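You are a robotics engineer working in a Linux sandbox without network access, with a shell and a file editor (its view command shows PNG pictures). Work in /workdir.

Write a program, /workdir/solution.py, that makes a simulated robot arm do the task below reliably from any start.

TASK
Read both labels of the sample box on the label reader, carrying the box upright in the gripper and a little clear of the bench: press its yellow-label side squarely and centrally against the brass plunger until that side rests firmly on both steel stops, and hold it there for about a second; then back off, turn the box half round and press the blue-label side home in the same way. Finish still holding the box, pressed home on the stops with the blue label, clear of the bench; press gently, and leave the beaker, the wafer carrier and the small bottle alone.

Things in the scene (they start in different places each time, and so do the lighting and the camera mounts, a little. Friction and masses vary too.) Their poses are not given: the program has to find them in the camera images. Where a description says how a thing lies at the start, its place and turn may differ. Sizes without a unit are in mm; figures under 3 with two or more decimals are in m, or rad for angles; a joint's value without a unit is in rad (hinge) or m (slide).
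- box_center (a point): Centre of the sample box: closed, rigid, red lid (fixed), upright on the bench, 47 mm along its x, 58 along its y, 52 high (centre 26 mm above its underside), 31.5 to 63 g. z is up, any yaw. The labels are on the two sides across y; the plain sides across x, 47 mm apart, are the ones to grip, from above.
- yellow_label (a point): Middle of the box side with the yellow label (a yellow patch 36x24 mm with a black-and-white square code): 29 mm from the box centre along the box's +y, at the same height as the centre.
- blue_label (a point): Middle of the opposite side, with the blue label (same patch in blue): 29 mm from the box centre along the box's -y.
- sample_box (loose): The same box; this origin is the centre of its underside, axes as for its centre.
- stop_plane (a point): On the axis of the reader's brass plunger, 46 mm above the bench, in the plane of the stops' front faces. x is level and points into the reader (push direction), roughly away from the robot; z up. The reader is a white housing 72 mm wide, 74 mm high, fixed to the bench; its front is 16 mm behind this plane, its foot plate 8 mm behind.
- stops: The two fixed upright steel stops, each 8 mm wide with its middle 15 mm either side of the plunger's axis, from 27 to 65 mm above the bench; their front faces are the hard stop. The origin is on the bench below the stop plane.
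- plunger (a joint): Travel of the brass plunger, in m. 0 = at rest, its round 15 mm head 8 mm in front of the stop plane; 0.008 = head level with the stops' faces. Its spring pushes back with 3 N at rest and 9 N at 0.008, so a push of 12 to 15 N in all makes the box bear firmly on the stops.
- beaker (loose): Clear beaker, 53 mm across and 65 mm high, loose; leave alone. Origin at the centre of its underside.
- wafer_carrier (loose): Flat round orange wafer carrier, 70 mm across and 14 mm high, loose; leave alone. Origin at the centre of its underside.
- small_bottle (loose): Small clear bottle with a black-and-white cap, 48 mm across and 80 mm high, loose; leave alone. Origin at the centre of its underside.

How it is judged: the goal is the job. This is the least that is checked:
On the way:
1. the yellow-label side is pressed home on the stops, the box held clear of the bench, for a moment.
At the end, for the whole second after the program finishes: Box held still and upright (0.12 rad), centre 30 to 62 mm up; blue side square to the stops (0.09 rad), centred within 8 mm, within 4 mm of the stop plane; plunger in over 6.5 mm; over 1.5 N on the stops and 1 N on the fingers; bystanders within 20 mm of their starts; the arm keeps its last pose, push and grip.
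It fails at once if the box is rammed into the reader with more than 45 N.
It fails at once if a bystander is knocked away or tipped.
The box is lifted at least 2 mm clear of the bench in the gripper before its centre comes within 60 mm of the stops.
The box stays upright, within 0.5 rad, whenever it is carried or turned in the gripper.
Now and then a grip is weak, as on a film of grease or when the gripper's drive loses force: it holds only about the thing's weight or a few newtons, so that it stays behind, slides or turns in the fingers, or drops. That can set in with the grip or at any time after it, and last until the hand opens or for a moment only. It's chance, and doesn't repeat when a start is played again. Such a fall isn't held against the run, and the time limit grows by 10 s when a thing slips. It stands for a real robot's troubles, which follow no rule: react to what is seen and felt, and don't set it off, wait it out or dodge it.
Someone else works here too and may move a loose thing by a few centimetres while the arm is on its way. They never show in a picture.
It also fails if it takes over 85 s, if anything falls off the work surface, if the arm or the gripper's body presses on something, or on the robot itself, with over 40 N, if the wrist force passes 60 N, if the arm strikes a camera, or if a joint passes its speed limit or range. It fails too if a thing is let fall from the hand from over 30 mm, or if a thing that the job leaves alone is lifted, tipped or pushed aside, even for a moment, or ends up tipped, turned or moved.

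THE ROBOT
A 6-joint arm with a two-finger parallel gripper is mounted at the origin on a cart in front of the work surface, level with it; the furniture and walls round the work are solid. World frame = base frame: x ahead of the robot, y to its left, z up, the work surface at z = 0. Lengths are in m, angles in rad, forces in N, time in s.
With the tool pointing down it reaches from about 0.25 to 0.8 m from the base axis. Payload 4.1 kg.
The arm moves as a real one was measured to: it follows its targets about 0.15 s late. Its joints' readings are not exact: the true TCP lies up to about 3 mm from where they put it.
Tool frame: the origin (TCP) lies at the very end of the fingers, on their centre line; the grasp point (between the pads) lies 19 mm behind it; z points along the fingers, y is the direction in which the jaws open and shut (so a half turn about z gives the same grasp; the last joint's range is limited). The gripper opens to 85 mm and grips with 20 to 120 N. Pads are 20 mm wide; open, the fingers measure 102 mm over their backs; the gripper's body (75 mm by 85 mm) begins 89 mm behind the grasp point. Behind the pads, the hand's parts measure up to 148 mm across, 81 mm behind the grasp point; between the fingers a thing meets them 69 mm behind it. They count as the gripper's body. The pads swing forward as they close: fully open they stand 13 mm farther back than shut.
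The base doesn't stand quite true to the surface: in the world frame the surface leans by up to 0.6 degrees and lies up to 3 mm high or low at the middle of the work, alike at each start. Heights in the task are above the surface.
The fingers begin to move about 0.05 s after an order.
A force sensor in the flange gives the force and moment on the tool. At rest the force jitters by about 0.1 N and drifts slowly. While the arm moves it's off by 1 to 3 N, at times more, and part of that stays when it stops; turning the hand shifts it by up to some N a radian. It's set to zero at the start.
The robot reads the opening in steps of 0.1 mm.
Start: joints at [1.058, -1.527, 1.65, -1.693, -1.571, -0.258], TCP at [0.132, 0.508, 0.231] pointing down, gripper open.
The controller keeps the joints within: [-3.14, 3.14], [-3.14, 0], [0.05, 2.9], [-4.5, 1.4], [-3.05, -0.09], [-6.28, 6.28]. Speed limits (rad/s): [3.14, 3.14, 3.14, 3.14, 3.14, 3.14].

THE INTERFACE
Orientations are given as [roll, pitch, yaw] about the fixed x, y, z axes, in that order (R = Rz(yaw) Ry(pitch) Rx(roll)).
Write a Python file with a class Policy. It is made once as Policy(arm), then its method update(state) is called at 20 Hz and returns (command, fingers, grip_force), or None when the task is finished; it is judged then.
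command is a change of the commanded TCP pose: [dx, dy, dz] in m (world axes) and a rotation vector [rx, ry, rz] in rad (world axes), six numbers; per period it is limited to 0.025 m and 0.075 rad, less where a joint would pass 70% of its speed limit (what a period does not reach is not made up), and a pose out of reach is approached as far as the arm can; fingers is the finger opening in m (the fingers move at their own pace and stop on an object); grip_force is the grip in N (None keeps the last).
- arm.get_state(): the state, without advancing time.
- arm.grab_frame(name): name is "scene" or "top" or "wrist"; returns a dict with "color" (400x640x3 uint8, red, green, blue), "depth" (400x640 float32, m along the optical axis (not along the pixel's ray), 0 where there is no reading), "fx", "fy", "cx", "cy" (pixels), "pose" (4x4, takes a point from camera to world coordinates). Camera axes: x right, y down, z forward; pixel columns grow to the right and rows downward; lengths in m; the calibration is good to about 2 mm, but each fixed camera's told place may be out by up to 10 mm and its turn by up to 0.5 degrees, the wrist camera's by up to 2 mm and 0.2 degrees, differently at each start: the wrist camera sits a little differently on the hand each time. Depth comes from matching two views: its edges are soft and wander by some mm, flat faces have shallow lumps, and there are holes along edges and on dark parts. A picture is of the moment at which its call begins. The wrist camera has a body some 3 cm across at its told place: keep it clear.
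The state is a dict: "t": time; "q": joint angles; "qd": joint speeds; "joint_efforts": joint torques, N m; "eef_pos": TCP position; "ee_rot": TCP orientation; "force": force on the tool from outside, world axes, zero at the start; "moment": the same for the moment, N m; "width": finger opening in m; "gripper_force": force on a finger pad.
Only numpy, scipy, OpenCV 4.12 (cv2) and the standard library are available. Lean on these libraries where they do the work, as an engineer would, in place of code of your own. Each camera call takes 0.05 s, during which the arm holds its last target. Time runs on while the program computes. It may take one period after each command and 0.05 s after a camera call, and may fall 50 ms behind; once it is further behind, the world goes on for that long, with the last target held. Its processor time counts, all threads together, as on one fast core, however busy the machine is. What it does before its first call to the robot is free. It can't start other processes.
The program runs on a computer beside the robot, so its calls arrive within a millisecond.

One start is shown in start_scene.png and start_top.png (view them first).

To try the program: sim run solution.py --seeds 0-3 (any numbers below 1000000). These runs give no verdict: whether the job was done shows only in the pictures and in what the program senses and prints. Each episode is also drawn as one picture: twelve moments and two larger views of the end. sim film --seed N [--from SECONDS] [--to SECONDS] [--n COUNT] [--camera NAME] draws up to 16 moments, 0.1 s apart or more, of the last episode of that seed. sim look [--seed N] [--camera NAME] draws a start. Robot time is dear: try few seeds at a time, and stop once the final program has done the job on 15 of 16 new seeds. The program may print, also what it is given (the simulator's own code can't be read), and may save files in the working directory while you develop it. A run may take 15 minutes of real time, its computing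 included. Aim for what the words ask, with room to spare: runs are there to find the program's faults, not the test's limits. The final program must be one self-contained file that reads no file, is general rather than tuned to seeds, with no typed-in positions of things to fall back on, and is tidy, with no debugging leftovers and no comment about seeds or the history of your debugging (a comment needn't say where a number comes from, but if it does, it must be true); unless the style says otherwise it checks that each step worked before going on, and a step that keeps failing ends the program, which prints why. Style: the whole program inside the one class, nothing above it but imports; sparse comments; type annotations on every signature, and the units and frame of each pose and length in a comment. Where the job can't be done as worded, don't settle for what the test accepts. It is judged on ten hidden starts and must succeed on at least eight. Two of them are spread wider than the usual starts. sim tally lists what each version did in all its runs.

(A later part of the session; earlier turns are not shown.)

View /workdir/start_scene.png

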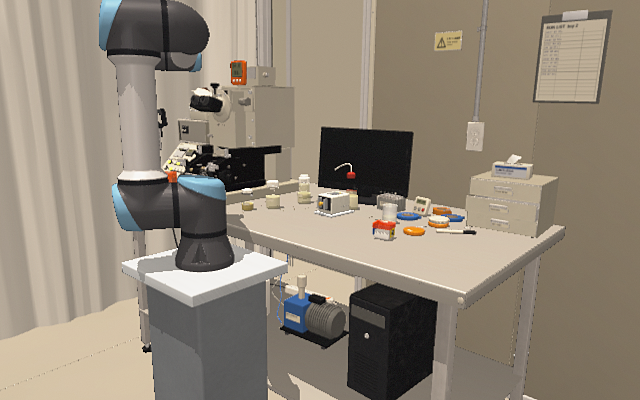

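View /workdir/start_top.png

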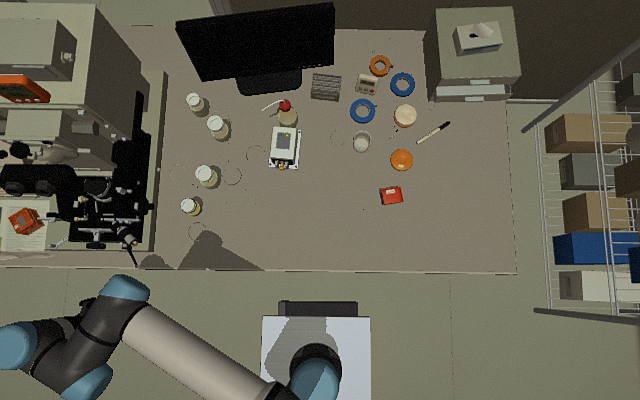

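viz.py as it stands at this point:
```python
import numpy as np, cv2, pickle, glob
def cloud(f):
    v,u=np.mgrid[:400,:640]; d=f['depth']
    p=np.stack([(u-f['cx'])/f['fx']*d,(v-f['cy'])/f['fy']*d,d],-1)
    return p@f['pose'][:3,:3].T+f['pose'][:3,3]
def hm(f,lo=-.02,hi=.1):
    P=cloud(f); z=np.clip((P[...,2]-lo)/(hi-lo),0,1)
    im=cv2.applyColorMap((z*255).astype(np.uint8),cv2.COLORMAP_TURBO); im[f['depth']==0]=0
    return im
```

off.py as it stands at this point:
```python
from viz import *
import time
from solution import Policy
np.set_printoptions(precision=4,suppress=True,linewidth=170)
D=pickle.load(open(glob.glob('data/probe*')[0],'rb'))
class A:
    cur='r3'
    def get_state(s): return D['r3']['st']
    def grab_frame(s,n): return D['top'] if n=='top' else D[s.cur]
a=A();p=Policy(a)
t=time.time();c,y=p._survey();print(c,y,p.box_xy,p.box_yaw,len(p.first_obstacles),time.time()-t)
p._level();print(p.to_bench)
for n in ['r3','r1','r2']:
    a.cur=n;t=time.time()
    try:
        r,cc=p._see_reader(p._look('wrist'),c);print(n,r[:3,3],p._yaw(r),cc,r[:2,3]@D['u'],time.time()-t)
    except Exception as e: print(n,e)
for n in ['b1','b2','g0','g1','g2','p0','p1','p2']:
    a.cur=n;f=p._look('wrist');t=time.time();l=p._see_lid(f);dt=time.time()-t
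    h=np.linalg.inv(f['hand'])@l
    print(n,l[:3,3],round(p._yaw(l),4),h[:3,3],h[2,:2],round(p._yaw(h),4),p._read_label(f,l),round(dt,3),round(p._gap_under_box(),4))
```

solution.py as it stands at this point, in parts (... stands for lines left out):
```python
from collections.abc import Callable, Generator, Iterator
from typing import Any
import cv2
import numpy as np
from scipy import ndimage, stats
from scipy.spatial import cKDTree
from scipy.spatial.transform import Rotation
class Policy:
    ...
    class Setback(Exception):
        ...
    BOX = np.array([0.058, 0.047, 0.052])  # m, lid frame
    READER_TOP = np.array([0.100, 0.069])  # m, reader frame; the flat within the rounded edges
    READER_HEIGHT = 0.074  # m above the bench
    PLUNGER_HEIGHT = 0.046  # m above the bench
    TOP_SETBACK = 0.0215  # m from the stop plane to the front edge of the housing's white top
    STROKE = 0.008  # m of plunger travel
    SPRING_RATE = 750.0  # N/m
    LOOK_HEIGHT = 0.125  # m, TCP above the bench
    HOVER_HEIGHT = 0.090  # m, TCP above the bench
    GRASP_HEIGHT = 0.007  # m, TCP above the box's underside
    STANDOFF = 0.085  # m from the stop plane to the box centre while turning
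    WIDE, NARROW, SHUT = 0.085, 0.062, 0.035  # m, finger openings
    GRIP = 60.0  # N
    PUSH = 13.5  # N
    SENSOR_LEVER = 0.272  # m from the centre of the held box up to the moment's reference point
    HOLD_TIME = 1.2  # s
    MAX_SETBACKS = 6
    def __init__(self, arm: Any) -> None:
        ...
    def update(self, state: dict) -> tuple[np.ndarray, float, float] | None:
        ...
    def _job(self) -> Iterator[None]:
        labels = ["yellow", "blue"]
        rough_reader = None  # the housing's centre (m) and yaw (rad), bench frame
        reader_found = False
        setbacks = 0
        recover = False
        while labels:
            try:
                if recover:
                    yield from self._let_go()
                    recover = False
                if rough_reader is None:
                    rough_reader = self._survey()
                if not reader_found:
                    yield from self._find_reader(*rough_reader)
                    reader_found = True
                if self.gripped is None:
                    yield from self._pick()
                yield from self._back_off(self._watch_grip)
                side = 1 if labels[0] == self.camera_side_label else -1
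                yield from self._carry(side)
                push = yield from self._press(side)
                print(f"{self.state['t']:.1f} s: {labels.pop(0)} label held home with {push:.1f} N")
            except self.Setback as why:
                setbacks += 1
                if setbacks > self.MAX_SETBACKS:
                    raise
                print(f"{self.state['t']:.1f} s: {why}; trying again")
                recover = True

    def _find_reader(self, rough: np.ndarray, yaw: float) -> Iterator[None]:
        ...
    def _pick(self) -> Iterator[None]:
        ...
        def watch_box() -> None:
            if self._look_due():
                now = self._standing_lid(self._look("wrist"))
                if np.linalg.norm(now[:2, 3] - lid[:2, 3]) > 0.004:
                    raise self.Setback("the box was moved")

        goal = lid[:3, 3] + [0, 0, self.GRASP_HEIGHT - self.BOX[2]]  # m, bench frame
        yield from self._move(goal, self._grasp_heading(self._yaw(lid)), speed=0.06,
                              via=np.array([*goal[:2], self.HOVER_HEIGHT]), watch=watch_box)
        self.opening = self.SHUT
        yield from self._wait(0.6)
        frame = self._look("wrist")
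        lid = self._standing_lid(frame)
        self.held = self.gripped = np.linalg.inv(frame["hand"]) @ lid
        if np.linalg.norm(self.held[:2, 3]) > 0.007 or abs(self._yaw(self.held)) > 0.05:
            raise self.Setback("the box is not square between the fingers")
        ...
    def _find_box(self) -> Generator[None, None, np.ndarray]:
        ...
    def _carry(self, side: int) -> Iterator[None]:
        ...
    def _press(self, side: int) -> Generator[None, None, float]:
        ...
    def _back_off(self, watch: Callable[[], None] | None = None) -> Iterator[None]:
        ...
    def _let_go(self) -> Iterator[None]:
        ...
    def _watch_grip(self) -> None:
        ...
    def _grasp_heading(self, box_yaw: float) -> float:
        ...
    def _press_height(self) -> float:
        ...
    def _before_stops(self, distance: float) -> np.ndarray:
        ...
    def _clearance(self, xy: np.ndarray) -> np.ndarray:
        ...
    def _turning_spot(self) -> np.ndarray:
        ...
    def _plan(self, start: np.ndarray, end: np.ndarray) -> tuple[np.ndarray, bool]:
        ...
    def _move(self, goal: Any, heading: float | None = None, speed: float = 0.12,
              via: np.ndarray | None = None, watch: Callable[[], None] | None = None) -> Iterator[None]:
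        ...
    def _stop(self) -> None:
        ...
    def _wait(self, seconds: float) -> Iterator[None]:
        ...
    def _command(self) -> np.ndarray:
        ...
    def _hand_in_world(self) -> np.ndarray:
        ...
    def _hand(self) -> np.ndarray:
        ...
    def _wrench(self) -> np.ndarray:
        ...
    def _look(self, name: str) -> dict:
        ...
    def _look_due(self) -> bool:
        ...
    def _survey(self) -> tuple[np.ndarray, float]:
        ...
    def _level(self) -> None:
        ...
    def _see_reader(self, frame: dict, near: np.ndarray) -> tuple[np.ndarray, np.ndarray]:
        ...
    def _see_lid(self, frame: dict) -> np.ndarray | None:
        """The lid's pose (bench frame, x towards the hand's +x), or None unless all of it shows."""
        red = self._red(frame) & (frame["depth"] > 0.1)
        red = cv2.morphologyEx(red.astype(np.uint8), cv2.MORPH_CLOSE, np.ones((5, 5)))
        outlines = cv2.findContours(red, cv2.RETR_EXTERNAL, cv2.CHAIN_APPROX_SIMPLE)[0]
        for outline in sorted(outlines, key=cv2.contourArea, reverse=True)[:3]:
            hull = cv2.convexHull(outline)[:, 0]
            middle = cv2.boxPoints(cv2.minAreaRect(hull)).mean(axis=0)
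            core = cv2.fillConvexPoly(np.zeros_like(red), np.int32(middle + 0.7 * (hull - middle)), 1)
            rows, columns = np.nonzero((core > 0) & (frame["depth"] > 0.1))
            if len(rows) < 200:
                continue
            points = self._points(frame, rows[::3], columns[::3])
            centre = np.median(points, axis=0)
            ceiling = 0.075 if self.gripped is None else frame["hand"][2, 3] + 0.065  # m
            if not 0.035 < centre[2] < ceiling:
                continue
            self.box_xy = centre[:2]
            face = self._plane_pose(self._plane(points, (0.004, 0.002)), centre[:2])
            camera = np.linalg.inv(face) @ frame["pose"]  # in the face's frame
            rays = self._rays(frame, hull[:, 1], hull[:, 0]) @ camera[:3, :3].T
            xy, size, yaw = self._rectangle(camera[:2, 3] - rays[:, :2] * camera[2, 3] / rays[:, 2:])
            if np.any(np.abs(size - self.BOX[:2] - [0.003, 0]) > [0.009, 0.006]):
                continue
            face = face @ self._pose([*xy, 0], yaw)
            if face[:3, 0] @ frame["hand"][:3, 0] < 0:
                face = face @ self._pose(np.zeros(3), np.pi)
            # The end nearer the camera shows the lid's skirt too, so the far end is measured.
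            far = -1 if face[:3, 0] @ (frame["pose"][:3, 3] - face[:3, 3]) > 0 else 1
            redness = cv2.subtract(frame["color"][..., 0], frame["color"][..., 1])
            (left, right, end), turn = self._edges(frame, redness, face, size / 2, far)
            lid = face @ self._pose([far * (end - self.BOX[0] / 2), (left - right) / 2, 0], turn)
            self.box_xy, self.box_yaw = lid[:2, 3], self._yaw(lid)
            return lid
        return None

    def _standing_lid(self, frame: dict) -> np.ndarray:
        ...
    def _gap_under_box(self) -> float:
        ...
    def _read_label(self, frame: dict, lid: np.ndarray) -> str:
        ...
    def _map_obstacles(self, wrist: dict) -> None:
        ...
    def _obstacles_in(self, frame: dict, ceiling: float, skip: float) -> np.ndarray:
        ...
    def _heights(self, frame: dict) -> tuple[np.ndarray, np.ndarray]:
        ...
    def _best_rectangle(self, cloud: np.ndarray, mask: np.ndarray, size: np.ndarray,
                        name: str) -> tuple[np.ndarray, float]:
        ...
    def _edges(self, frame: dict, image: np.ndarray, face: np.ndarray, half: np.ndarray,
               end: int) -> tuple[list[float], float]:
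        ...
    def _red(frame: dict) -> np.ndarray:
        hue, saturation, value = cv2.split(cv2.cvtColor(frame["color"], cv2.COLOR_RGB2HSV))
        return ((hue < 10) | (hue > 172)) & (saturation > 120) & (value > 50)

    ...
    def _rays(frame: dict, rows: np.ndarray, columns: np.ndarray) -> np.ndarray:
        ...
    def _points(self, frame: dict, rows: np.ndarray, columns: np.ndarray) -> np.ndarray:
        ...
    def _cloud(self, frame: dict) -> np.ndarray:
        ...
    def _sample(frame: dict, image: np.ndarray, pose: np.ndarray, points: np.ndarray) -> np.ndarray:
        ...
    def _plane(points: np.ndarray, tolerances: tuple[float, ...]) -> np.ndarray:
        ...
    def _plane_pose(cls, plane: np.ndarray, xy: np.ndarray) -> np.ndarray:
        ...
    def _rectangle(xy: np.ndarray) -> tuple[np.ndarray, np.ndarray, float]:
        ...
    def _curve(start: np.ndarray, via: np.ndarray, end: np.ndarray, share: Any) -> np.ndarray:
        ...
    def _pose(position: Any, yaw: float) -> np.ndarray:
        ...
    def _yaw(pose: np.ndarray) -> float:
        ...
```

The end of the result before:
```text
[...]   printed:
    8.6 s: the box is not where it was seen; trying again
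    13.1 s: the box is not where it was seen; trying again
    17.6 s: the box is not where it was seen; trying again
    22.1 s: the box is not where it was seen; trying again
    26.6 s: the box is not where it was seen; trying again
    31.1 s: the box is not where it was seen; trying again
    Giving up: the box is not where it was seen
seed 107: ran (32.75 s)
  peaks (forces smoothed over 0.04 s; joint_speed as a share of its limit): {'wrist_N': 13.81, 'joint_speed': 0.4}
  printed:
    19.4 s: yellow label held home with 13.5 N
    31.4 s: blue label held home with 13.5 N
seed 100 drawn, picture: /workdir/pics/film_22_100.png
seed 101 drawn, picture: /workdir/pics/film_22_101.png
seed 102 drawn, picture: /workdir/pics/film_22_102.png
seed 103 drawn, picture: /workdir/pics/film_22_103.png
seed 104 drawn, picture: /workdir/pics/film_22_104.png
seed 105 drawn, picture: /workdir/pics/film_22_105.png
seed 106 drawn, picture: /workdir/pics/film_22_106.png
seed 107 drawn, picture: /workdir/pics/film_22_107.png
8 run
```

```bash
cd /workdir; rm data/run_*; (cat solution.py devtail.py; echo "Policy.MAX_SETBACKS=1") > dev.py; sim run dev.py --seeds 106; python3 - <<'E'
from viz import *
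from solution import Policy
D=pickle.load(open(glob.glob('data/run_*')[0],'rb'))
print([(round(t,1),w) for t,w,n,f in D['F']])
F=[f for t,w,n,f in D['F'] if n=='wrist'][-3:]
cv2.imwrite('m.png',np.vstack([np.hstack([f['color'][...,::-1],hm(f),cv2.cvtColor(Policy._red(f).astype(np.uint8)*255,cv2.COLOR_GRAY2BGR)]) for f in F]))
E
```

View /workdir/m.png

```text
seed 106: ran (14.4 s)
  peaks (forces smoothed over 0.04 s; joint_speed as a share of its limit): {'wrist_N': 1.48, 'joint_speed': 0.4}
  printed:
    8.6 s: the box is not where it was seen; trying again
    Giving up: the box is not where it was seen
    data/run_14748_610.pkl
seed 106 drawn, picture: /workdir/pics/film_23_106.png
1 run
[(0.1, '_survey'), (3.5, '_level'), (3.5, '_find_reader'), (4.0, '_level'), (4.0, '_find_reader'), (6.5, '_find_box'), (7.2, '_pick'), (7.2, '_map_obstacles'), (8.2, 'watch_box'), (8.3, 'watch_box'), (8.6, 'watch_box'), (10.9, '_find_box'), (11.7, '_pick'), (11.7, '_map_obstacles')]
```

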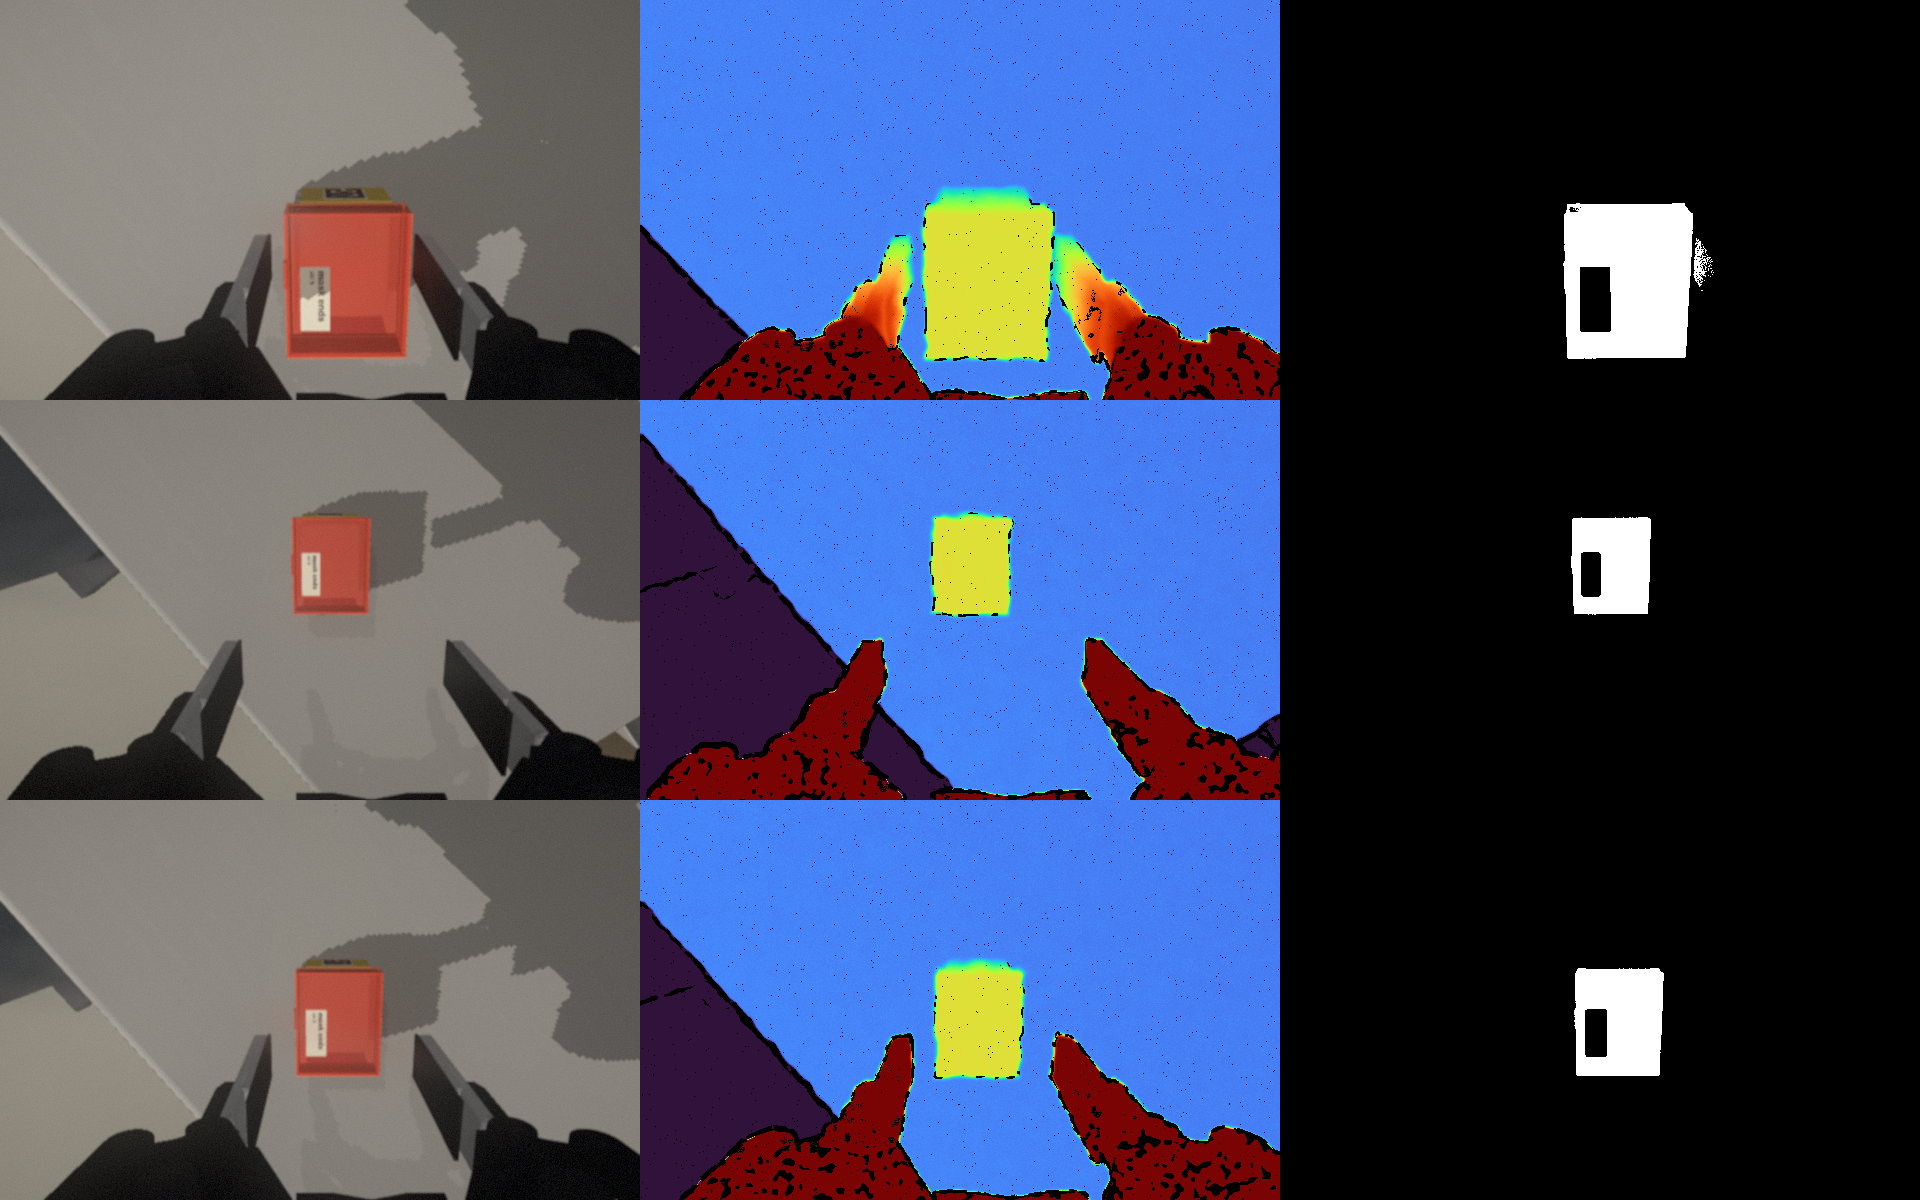

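```bash
cd /workdir; python3 - <<'E'
s=open('solution.py').read()
def rep(a,b):
    global s
    assert s.count(a)==1,a
    s=s.replace(a,b)
rep("""        return ((hue < 10) | (hue > 172)) & (saturation > 120) & (value > 50)
""","""        red = ((hue < 10) | (hue > 172)) & (saturation > 120) & (value > 50)
        if not red.any():
            return red
        # The lid casts a dull red glow on the dark pads beside it.
        redness = cv2.subtract(frame["color"][..., 0], frame["color"][..., 1])
        return red & (redness > 0.5 * np.median(redness[red]))
""")
rep("""        red = cv2.morphologyEx(red.astype(np.uint8), cv2.MORPH_CLOSE, np.ones((5, 5)))
""","""        red = cv2.morphologyEx(red.astype(np.uint8), cv2.MORPH_OPEN, np.ones((3, 3)))
        red = cv2.morphologyEx(red, cv2.MORPH_CLOSE, np.ones((5, 5)))
""")
rep("""        red = self._red(frame) & (frame["depth"] > 0.1)
        red = cv2.morphologyEx(red.astype(np.uint8),""","""        red = cv2.morphologyEx(self._red(frame).astype(np.uint8),""")
open('solution.py','w').write(s)
E
python3 off.py; cat > off4.py <<'E'
from viz import *
from solution import Policy
np.set_printoptions(precision=4,suppress=True,linewidth=190)
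class P(Policy):
    def __init__(s): s.gripped=None; s.box_xy=np.zeros(2)
    def _look(s,n): return s.fr
    def _rectangle(s,xy):
        r=Policy._rectangle(xy); s.sz=r[1]; return r
p=P()
for fn in glob.glob('data/run_*'):
  for t,w,n,f in pickle.load(open(fn,'rb'))['F']:
    if w=='_survey': p.fr=f; print(p._survey(),p.box_xy)
    if w in('_pick','watch_box','_find_box','_watch_grip'):
        l=p._see_lid(f); print(w,None if l is None else (l[:3,3],round(p._yaw(l),3)),p.sz)
E
python3 off4.py
```

```text
[0.572  0.1373] 0.23611939093486978 [ 0.4614 -0.2325] -1.1332142255862534 6853 0.08147716522216797
[[ 1.     -0.      0.0041  0.    ]
 [-0.      1.      0.0069  0.    ]
 [-0.0041 -0.0069  1.      0.0002]
 [ 0.      0.      0.      1.    ]]
r3 [0.519  0.1074 0.    ] 0.32056127159293446 [0.5832 0.1287] 0.5274447464137996 0.02630305290222168
r1 [0.5163 0.1027 0.    ] 0.32193520098984363 [0.582  0.1246] 0.5234164707029885 0.02591705322265625
r2 [0.5166 0.1031 0.    ] 0.32196616684192647 [0.5822 0.125 ] 0.523838550205987 0.026564598083496094
b1 [ 0.4676 -0.2445  0.0511] -1.1167 [-0.0161  0.0008 -0.0689] [-0.0134  0.0207] 0.0164 yellow 0.008 -0.0005
b2 [ 0.4677 -0.2441  0.0508] -1.1102 [ 0.0135  0.001  -0.0292] [-0.0015  0.018 ] 0.0229 yellow 0.008 -0.0003
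g0 [ 0.4678 -0.2442  0.0504] -1.1122 [ 0.0015 -0.      0.0427] [-0.0073  0.0155] 0.0034 yellow 0.008 -0.0002
g1 [ 0.4694 -0.2439  0.0503] -1.1181 [0.0016 0.0014 0.0422] [-0.0073  0.0141] -0.0026 yellow 0.006 -0.0001
g2 [ 0.4692 -0.2436  0.0698] -1.1169 [0.0017 0.0014 0.0422] [-0.0075  0.0168] -0.0013 yellow 0.007 0.019
p0 [0.4394 0.0964 0.0677] 0.2987 [0.0017 0.0014 0.0422] [-0.0073  0.0159] -0.004 yellow 0.008 0.0159
p1 [0.4872 0.1114 0.0666] 0.3 [0.0017 0.0014 0.0422] [-0.0069  0.0157] -0.0026 yellow 0.008 0.0144
p2 [0.437  0.0927 0.0677] -2.8421 [0.0017 0.0014 0.0422] [-0.0075  0.012 ] -0.0033 yellow 0.008 0.0161
(array([0.6735, 0.0381]), np.float64(-0.006612762144721396)) [ 0.4055 -0.3602]
_find_box (array([ 0.4079, -0.3486,  0.0517]), 0.931) [0.058  0.0463]
_pick (array([ 0.4083, -0.3487,  0.0517]), 0.929) [0.0597 0.0467]
watch_box (array([ 0.4084, -0.3485,  0.0515]), 0.931) [0.0607 0.0467]
watch_box (array([ 0.4085, -0.3485,  0.0515]), 0.929) [0.061  0.0466]
watch_box (array([ 0.4086, -0.3486,  0.0514]), 0.93) [0.0615 0.0466]
_find_box (array([ 0.4079, -0.3487,  0.0516]), 0.931) [0.0581 0.0468]
_pick (array([ 0.4083, -0.3487,  0.0517]), 0.93) [0.0598 0.0467]
```

```bash
cd /workdir; sim run solution.py --seeds 106 | grep -v drawn; sim run solution.py --seeds 200-207
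```

```text
seed 106: ran (34.55 s)
  peaks (forces smoothed over 0.04 s; joint_speed as a share of its limit): {'wrist_N': 13.47, 'joint_speed': 0.4}
  printed:
    21.1 s: yellow label held home with 13.5 N
    33.2 s: blue label held home with 13.5 N
1 run
seed 200: ran (35.55 s, 0.05 s of it while the program computed)
  peaks (forces smoothed over 0.04 s; joint_speed as a share of its limit): {'wrist_N': 13.52, 'joint_speed': 0.4}
  printed:
    22.1 s: yellow label held home with 13.5 N
    34.2 s: blue label held home with 13.4 N
seed 201: ran (38.2 s)
  peaks (forces smoothed over 0.04 s; joint_speed as a share of its limit): {'wrist_N': 13.26, 'joint_speed': 0.4}
  printed:
    7.8 s: the fingers have lost their grip; trying again
    25.7 s: yellow label held home with 13.5 N
    36.9 s: blue label held home with 13.4 N
seed 202: ran (35.85 s)
  peaks (forces smoothed over 0.04 s; joint_speed as a share of its limit): {'wrist_N': 13.75, 'joint_speed': 0.4}
  printed:
    22.8 s: yellow label held home with 13.5 N
    34.5 s: blue label held home with 13.6 N
seed 203: ran (40.35 s, 0.05 s of it while the program computed)
  peaks (forces smoothed over 0.04 s; joint_speed as a share of its limit): {'wrist_N': 13.49, 'joint_speed': 0.53}; upsets: ['sample_box was moved 23 mm at 4.9 s']
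  printed:
    8.9 s: the fingers have lost their grip; trying again
    26.9 s: yellow label held home with 13.5 N
    39.0 s: blue label held home with 13.5 N
seed 204: ran (47.35 s)
  peaks (forces smoothed over 0.04 s; joint_speed as a share of its limit): {'wrist_N': 13.45, 'joint_speed': 0.4}
  printed:
    8.3 s: the fingers have lost their grip; trying again
    14.1 s: the fingers have lost their grip; trying again
    33.4 s: yellow label held home with 13.5 N
    46.0 s: blue label held home with 13.5 N
seed 205: ran (45.95 s, 0.05 s of it while the program computed)
  peaks (forces smoothed over 0.04 s; joint_speed as a share of its limit): {'wrist_N': 13.44, 'joint_speed': 0.4}; upsets: ['sample_box was moved 21 mm at 4.3 s']
  printed:
    16.3 s: the box slipped in the fingers; trying again
    33.0 s: yellow label held home with 13.5 N
    44.6 s: blue label held home with 13.5 N
seed 206: ran (32.2 s)
  peaks (forces smoothed over 0.04 s; joint_speed as a share of its limit): {'wrist_N': 13.51, 'joint_speed': 0.4}; upsets: ['sample_box was moved 22 mm at 4.5 s']
  printed:
    19.7 s: yellow label held home with 13.3 N
    30.9 s: blue label held home with 13.5 N
seed 207: ran (35.8 s)
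  peaks (forces smoothed over 0.04 s; joint_speed as a share of its limit): {'wrist_N': 13.33, 'joint_speed': 0.4}; upsets: ['sample_box was moved 16 mm at 2.3 s']
  printed:
    21.9 s: yellow label held home with 13.5 N
    34.5 s: blue label held home with 13.5 N
seed 200 drawn, picture: /workdir/pics/film_32_200.png
seed 201 drawn, picture: /workdir/pics/film_32_201.png
seed 202 drawn, picture: /workdir/pics/film_32_202.png
seed 203 drawn, picture: /workdir/pics/film_32_203.png
seed 204 drawn, picture: /workdir/pics/film_32_204.png
seed 205 drawn, picture: /workdir/pics/film_32_205.png
seed 206 drawn, picture: /workdir/pics/film_32_206.png
seed 207 drawn, picture: /workdir/pics/film_32_207.png
8 run
```

```bash
cd /workdir; sim film --seed 205 --from 15.6 --to 19 --n 12 --camera wrist; rm data/run_*; cat solution.py devtail.py > dev.py; sim run dev.py --seeds 204; python3 - <<'E'
from viz import *
D=pickle.load(open(glob.glob('data/run_*')[0],'rb'))
print([(round(s['t'],2),round(s['gripper_force'])) for s in D['L'] if 7.5<s['t']<9])
ims=[cv2.imread(f'pics/film_32_{i}.png')[675:,:600] for i in range(200,208)]
cv2.imwrite('m.png',np.vstack([np.hstack([i[100:420,130:520] for i in ims[k:k+4]]) for k in (0,4)]))
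E
ls pics | grep part
```

View /workdir/m.png

```text
picture: /workdir/pics/part_2_205.png
seed 204: ran (34.05 s, 0.05 s of it while the program computed)
  peaks (forces smoothed over 0.04 s; joint_speed as a share of its limit): {'wrist_N': 13.44, 'joint_speed': 0.4}
  printed:
    plan [ 0.476 -0.228] [0.401 0.089] via [ 0.   -0.03] True room 0.035 spot off 0.0
      side -1 F [-13.6  -0.4   3.3] M [-9.400e-02  3.674e+00 -1.000e-03] twist 0.008 trim -0.0003 touched 0.0090 stroke 0.0079 dur 4.2 held [-0.0002  0.0006  0.0439] reader [0.484 0.074] -0.18
    20.6 s: yellow label held home with 13.5 N
      side 1 F [-13.1  -0.2   3.2] M [-0.05   3.673 -0.012] twist -0.008 trim 0.0032 touched 0.0117 stroke 0.0078 dur 5.4 held [-0.0003  0.0006  0.0439] reader [0.484 0.074] -0.18
    32.7 s: blue label held home with 13.5 N
    data/run_15225_484.pkl
seed 204 drawn, picture: /workdir/pics/film_33_204.png
1 run
[(7.55, 0), (7.6, 0), (7.65, 0), (7.75, 0), (7.8, 0), (7.85, 0), (7.9, 0), (7.95, 62), (8.0, 62), (8.05, 62), (8.1, 62), (8.15, 62), (8.2, 62), (8.25, 62), (8.3, 62), (8.35, 62), (8.5, 62), (8.55, 62), (8.65, 61), (8.7, 61), (8.75, 61), (8.85, 61), (8.9, 61), (8.95, 61)]
part_0_7.png
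part_1_8.png
part_2_205.png
```

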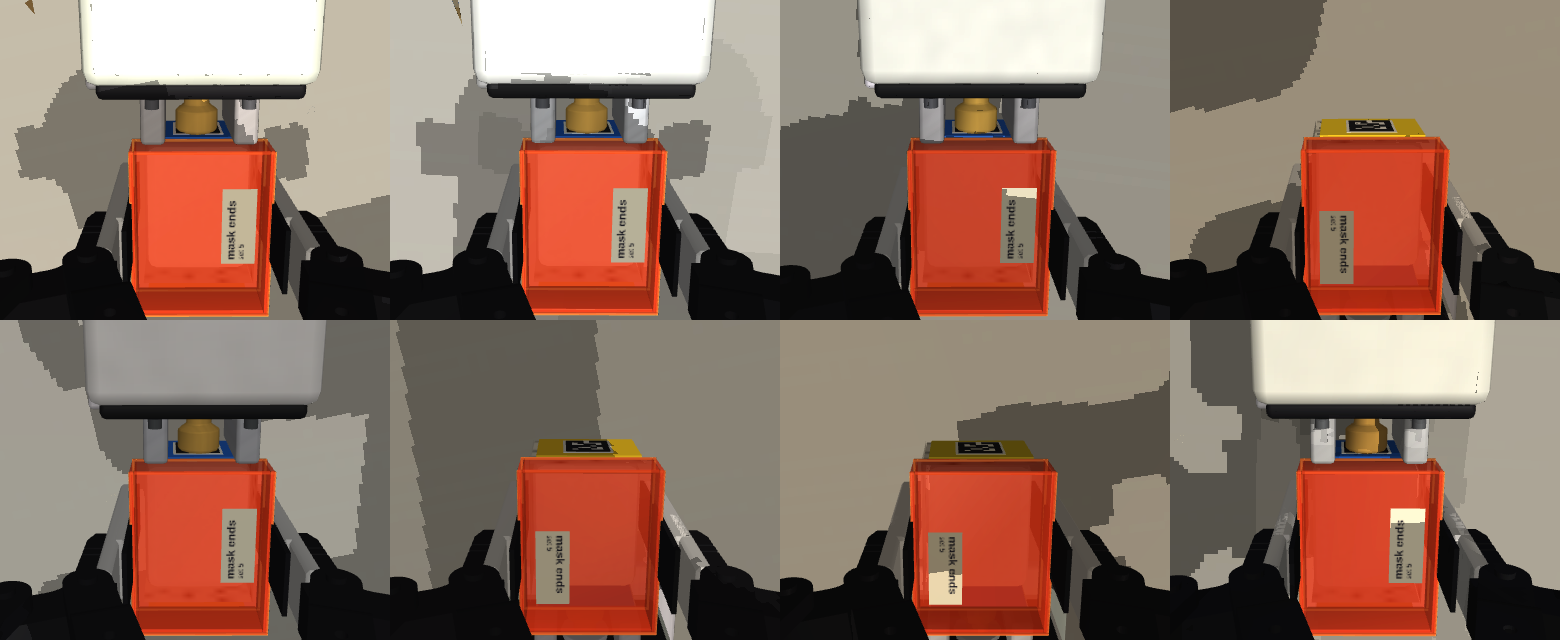

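View /workdir/pics/part_2_205.png

```bash
cd /workdir; sim run solution.py --seeds 208-215
```

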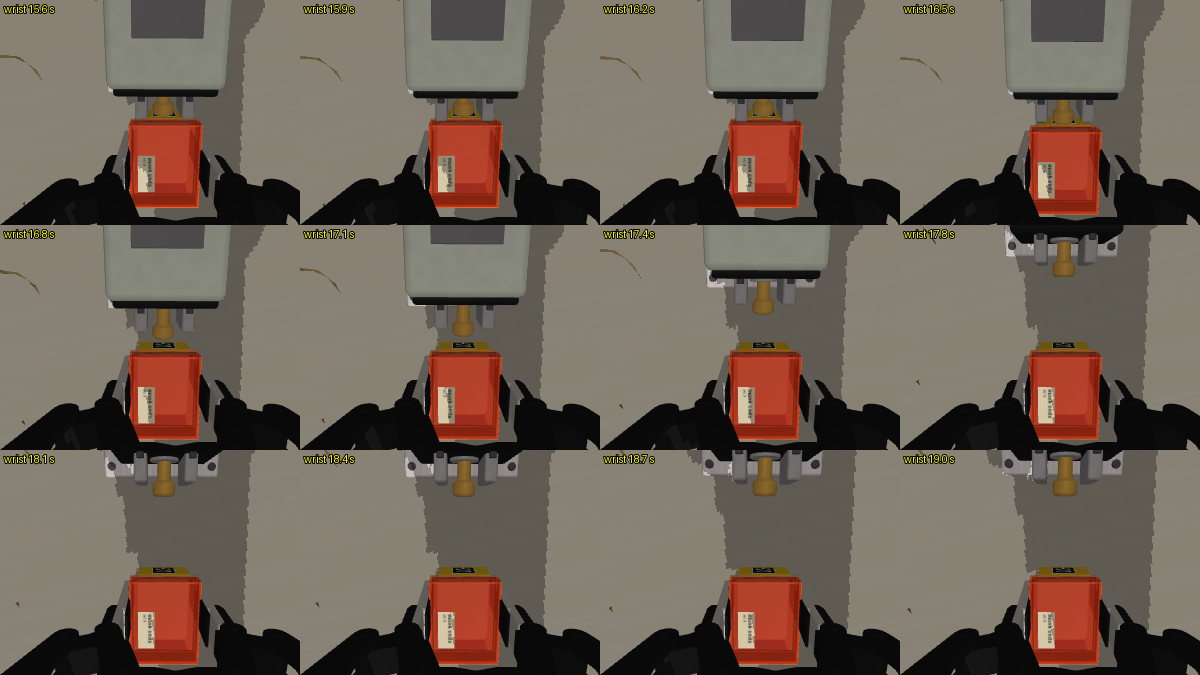

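```text
seed 208: ran (33.2 s)
  peaks (forces smoothed over 0.04 s; joint_speed as a share of its limit): {'wrist_N': 13.51, 'joint_speed': 0.4}
  printed:
    19.1 s: yellow label held home with 13.5 N
    31.9 s: blue label held home with 13.5 N
seed 209: ran (43.6 s)
  peaks (forces smoothed over 0.04 s; joint_speed as a share of its limit): {'wrist_N': 13.35, 'joint_speed': 0.4}
  printed:
    8.6 s: the fingers have lost their grip; trying again
    28.4 s: yellow label held home with 13.4 N
    42.2 s: blue label held home with 13.5 N
seed 210: ran (31.45 s, 0.05 s of it while the program computed)
  peaks (forces smoothed over 0.04 s; joint_speed as a share of its limit): {'wrist_N': 13.4, 'joint_speed': 0.4}; upsets: ['sample_box was moved 23 mm at 4.4 s']
  printed:
    19.0 s: yellow label held home with 13.5 N
    30.1 s: blue label held home with 13.5 N
seed 211: ran (31.55 s, 0.05 s of it while the program computed)
  peaks (forces smoothed over 0.04 s; joint_speed as a share of its limit): {'wrist_N': 13.41, 'joint_speed': 0.4}; upsets: ['sample_box was moved 22 mm at 4.1 s']
  printed:
    18.1 s: yellow label held home with 13.5 N
    30.2 s: blue label held home with 13.3 N
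seed 212: ran (32.45 s)
  peaks (forces smoothed over 0.04 s; joint_speed as a share of its limit): {'wrist_N': 13.39, 'joint_speed': 0.4}
  printed:
    19.1 s: yellow label held home with 13.5 N
    31.1 s: blue label held home with 13.5 N
seed 213: ran (33.7 s, 0.05 s of it while the program computed)
  peaks (forces smoothed over 0.04 s; joint_speed as a share of its limit): {'wrist_N': 13.77, 'joint_speed': 0.49}
  printed:
    20.6 s: yellow label held home with 13.5 N
    32.4 s: blue label held home with 13.5 N
seed 214: ran (33.0 s)
  peaks (forces smoothed over 0.04 s; joint_speed as a share of its limit): {'wrist_N': 13.66, 'joint_speed': 0.4}; upsets: ['sample_box was moved 24 mm at 3.2 s']
  printed:
    20.6 s: yellow label held home with 13.5 N
    31.6 s: blue label held home with 13.5 N
seed 215: ran (32.2 s, 0.05 s of it while the program computed)
  peaks (forces smoothed over 0.04 s; joint_speed as a share of its limit): {'wrist_N': 13.29, 'joint_speed': 0.45}; upsets: ['sample_box was moved 25 mm at 5.0 s']
  printed:
    19.8 s: yellow label held home with 13.5 N
    30.8 s: blue label held home with 13.5 N
seed 208 drawn, picture: /workdir/pics/film_41_208.png
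seed 209 drawn, picture: /workdir/pics/film_41_209.png
seed 210 drawn, picture: /workdir/pics/film_41_210.png
seed 211 drawn, picture: /workdir/pics/film_41_211.png
seed 212 drawn, picture: /workdir/pics/film_41_212.png
seed 213 drawn, picture: /workdir/pics/film_41_213.png
seed 214 drawn, picture: /workdir/pics/film_41_214.png
seed 215 drawn, picture: /workdir/pics/film_41_215.png
8 run
```

```bash
cd /workdir; python3 - <<'E'
import cv2,numpy as np
ims=[cv2.imread(f'pics/film_41_{i}.png')[675:] for i in range(208,216)]
a=np.vstack([np.hstack([i[100:420,130:520] for i in ims[k:k+4]]) for k in (0,4)])
b=np.vstack([np.hstack([i[40:330,700:1090] for i in ims[k:k+4]]) for k in (0,4)])
cv2.imwrite('m.png',np.vstack([a,b]))
E
sim tally; rm -rf data dev*.py inj.py probe.py dump.py off*.py an.py pl.py tr.py viz.py m2.png __pycache__; head -12 solution.py; grep -n -i "seed\|debug\|open(" solution.py; wc -l solution.py
```

View /workdir/m.png

```text
version 1, dump.py: 2 runs, on seeds 1-2; peak wrist force 0 N, highest fall 0 mm, largest shift of a thing to be left alone 0 mm
version 2, probe.py: 1 runs, on seeds 1; peak wrist force 16 N, highest fall 0 mm, largest shift of a thing to be left alone 0 mm
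version 3, dev.py: 2 runs, on seeds 1-2; peak wrist force 14 N, highest fall 0 mm, largest shift of a thing to be left alone 0 mm
version 4, dev.py: 5 runs, on seeds 2-6; peak wrist force 14 N, highest fall 0 mm, largest shift of a thing to be left alone 0 mm
version 5, devinj.py: 2 runs, on seeds 7-8; peak wrist force 15 N, highest fall 685 mm, largest shift of a thing to be left alone 0 mm
version 6, devinj.py: 2 runs, on seeds 9-10; peak wrist force 14 N, highest fall 8 mm, largest shift of a thing to be left alone 0 mm
version 7, solution.py: 8 runs, on seeds 100-107; peak wrist force 14 N, highest fall 0 mm, largest shift of a thing to be left alone 0 mm
version 8, dev.py: 1 runs, on seeds 106; peak wrist force 2 N, highest fall 0 mm, largest shift of a thing to be left alone 0 mm
version 9, solution.py as it stands: 17 runs, on seeds 106,200-215; peak wrist force 14 N, highest fall 1 mm, largest shift of a thing to be left alone 0 mm
version 10, dev.py: 1 runs, on seeds 204; peak wrist force 13 N, highest fall 0 mm, largest shift of a thing to be left alone 0 mm
from collections.abc import Callable, Generator, Iterator
from typing import Any

import cv2
import numpy as np
from scipy import ndimage, stats
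from scipy.spatial import cKDTree
from scipy.spatial.transform import Rotation


class Policy:
    """Presses the yellow and then the blue label of the sample box on the reader.
669 solution.py
```

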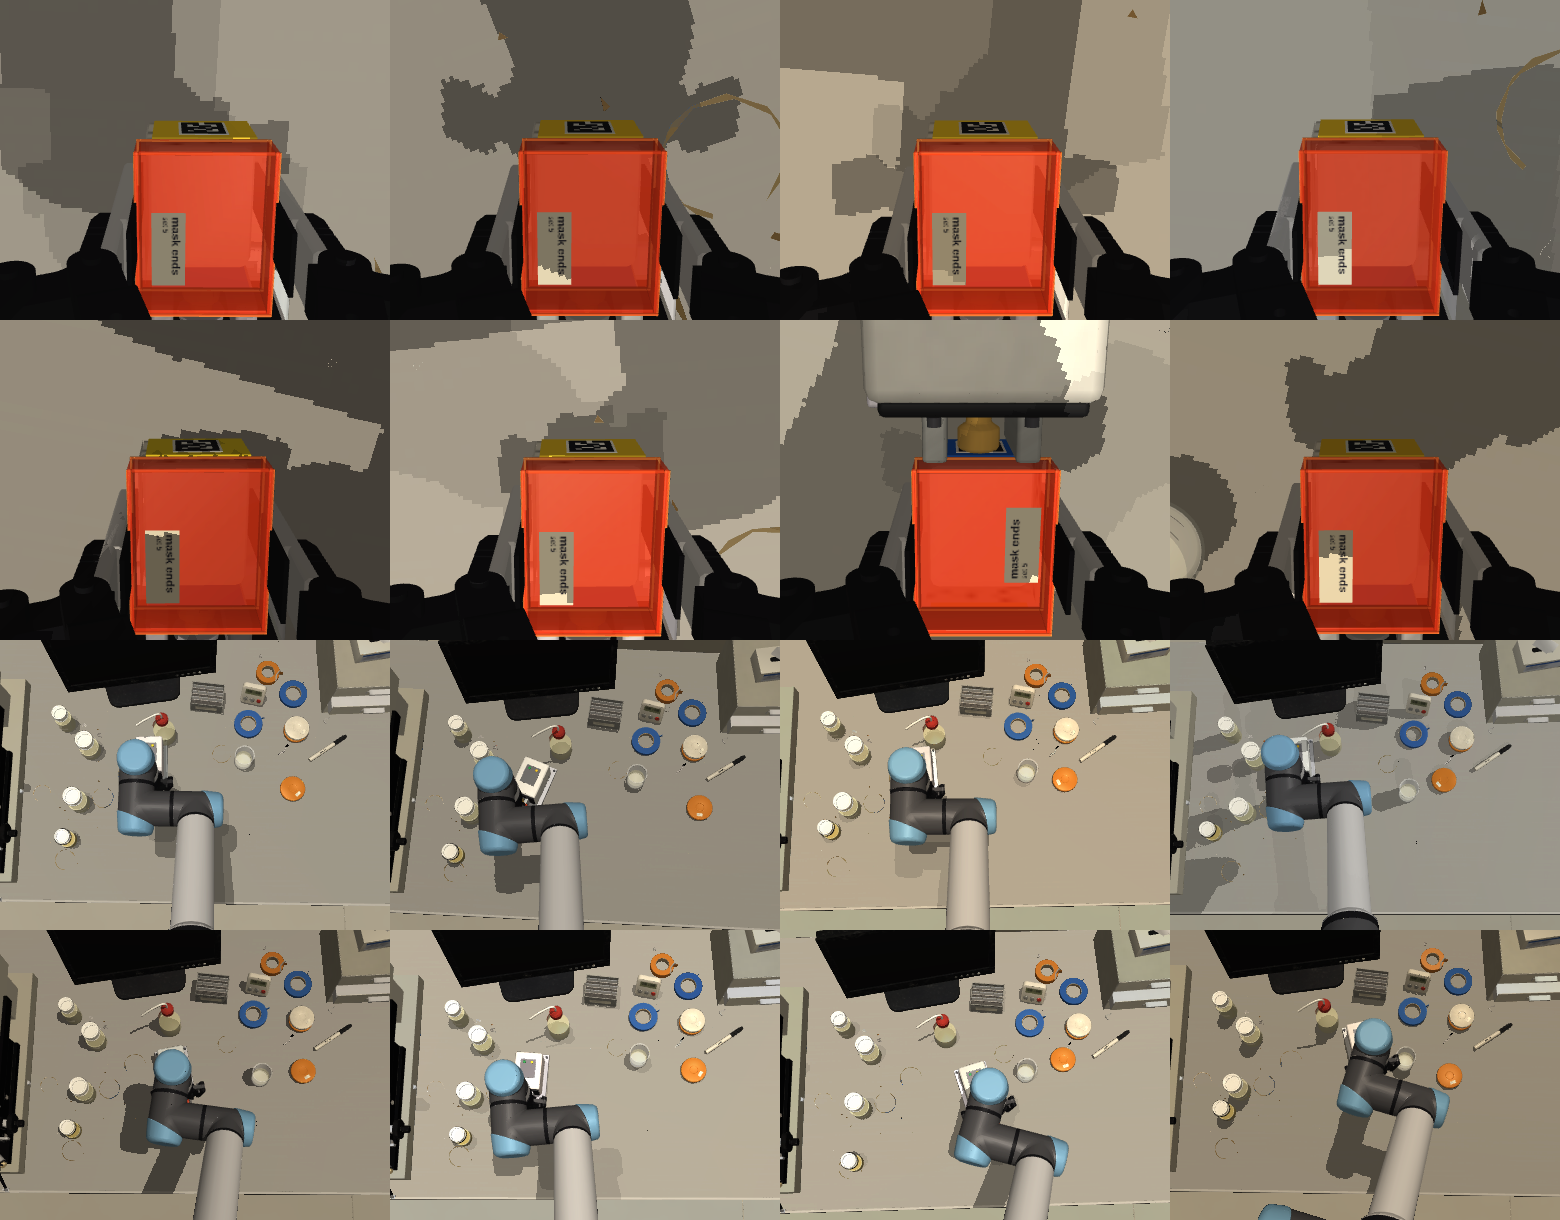

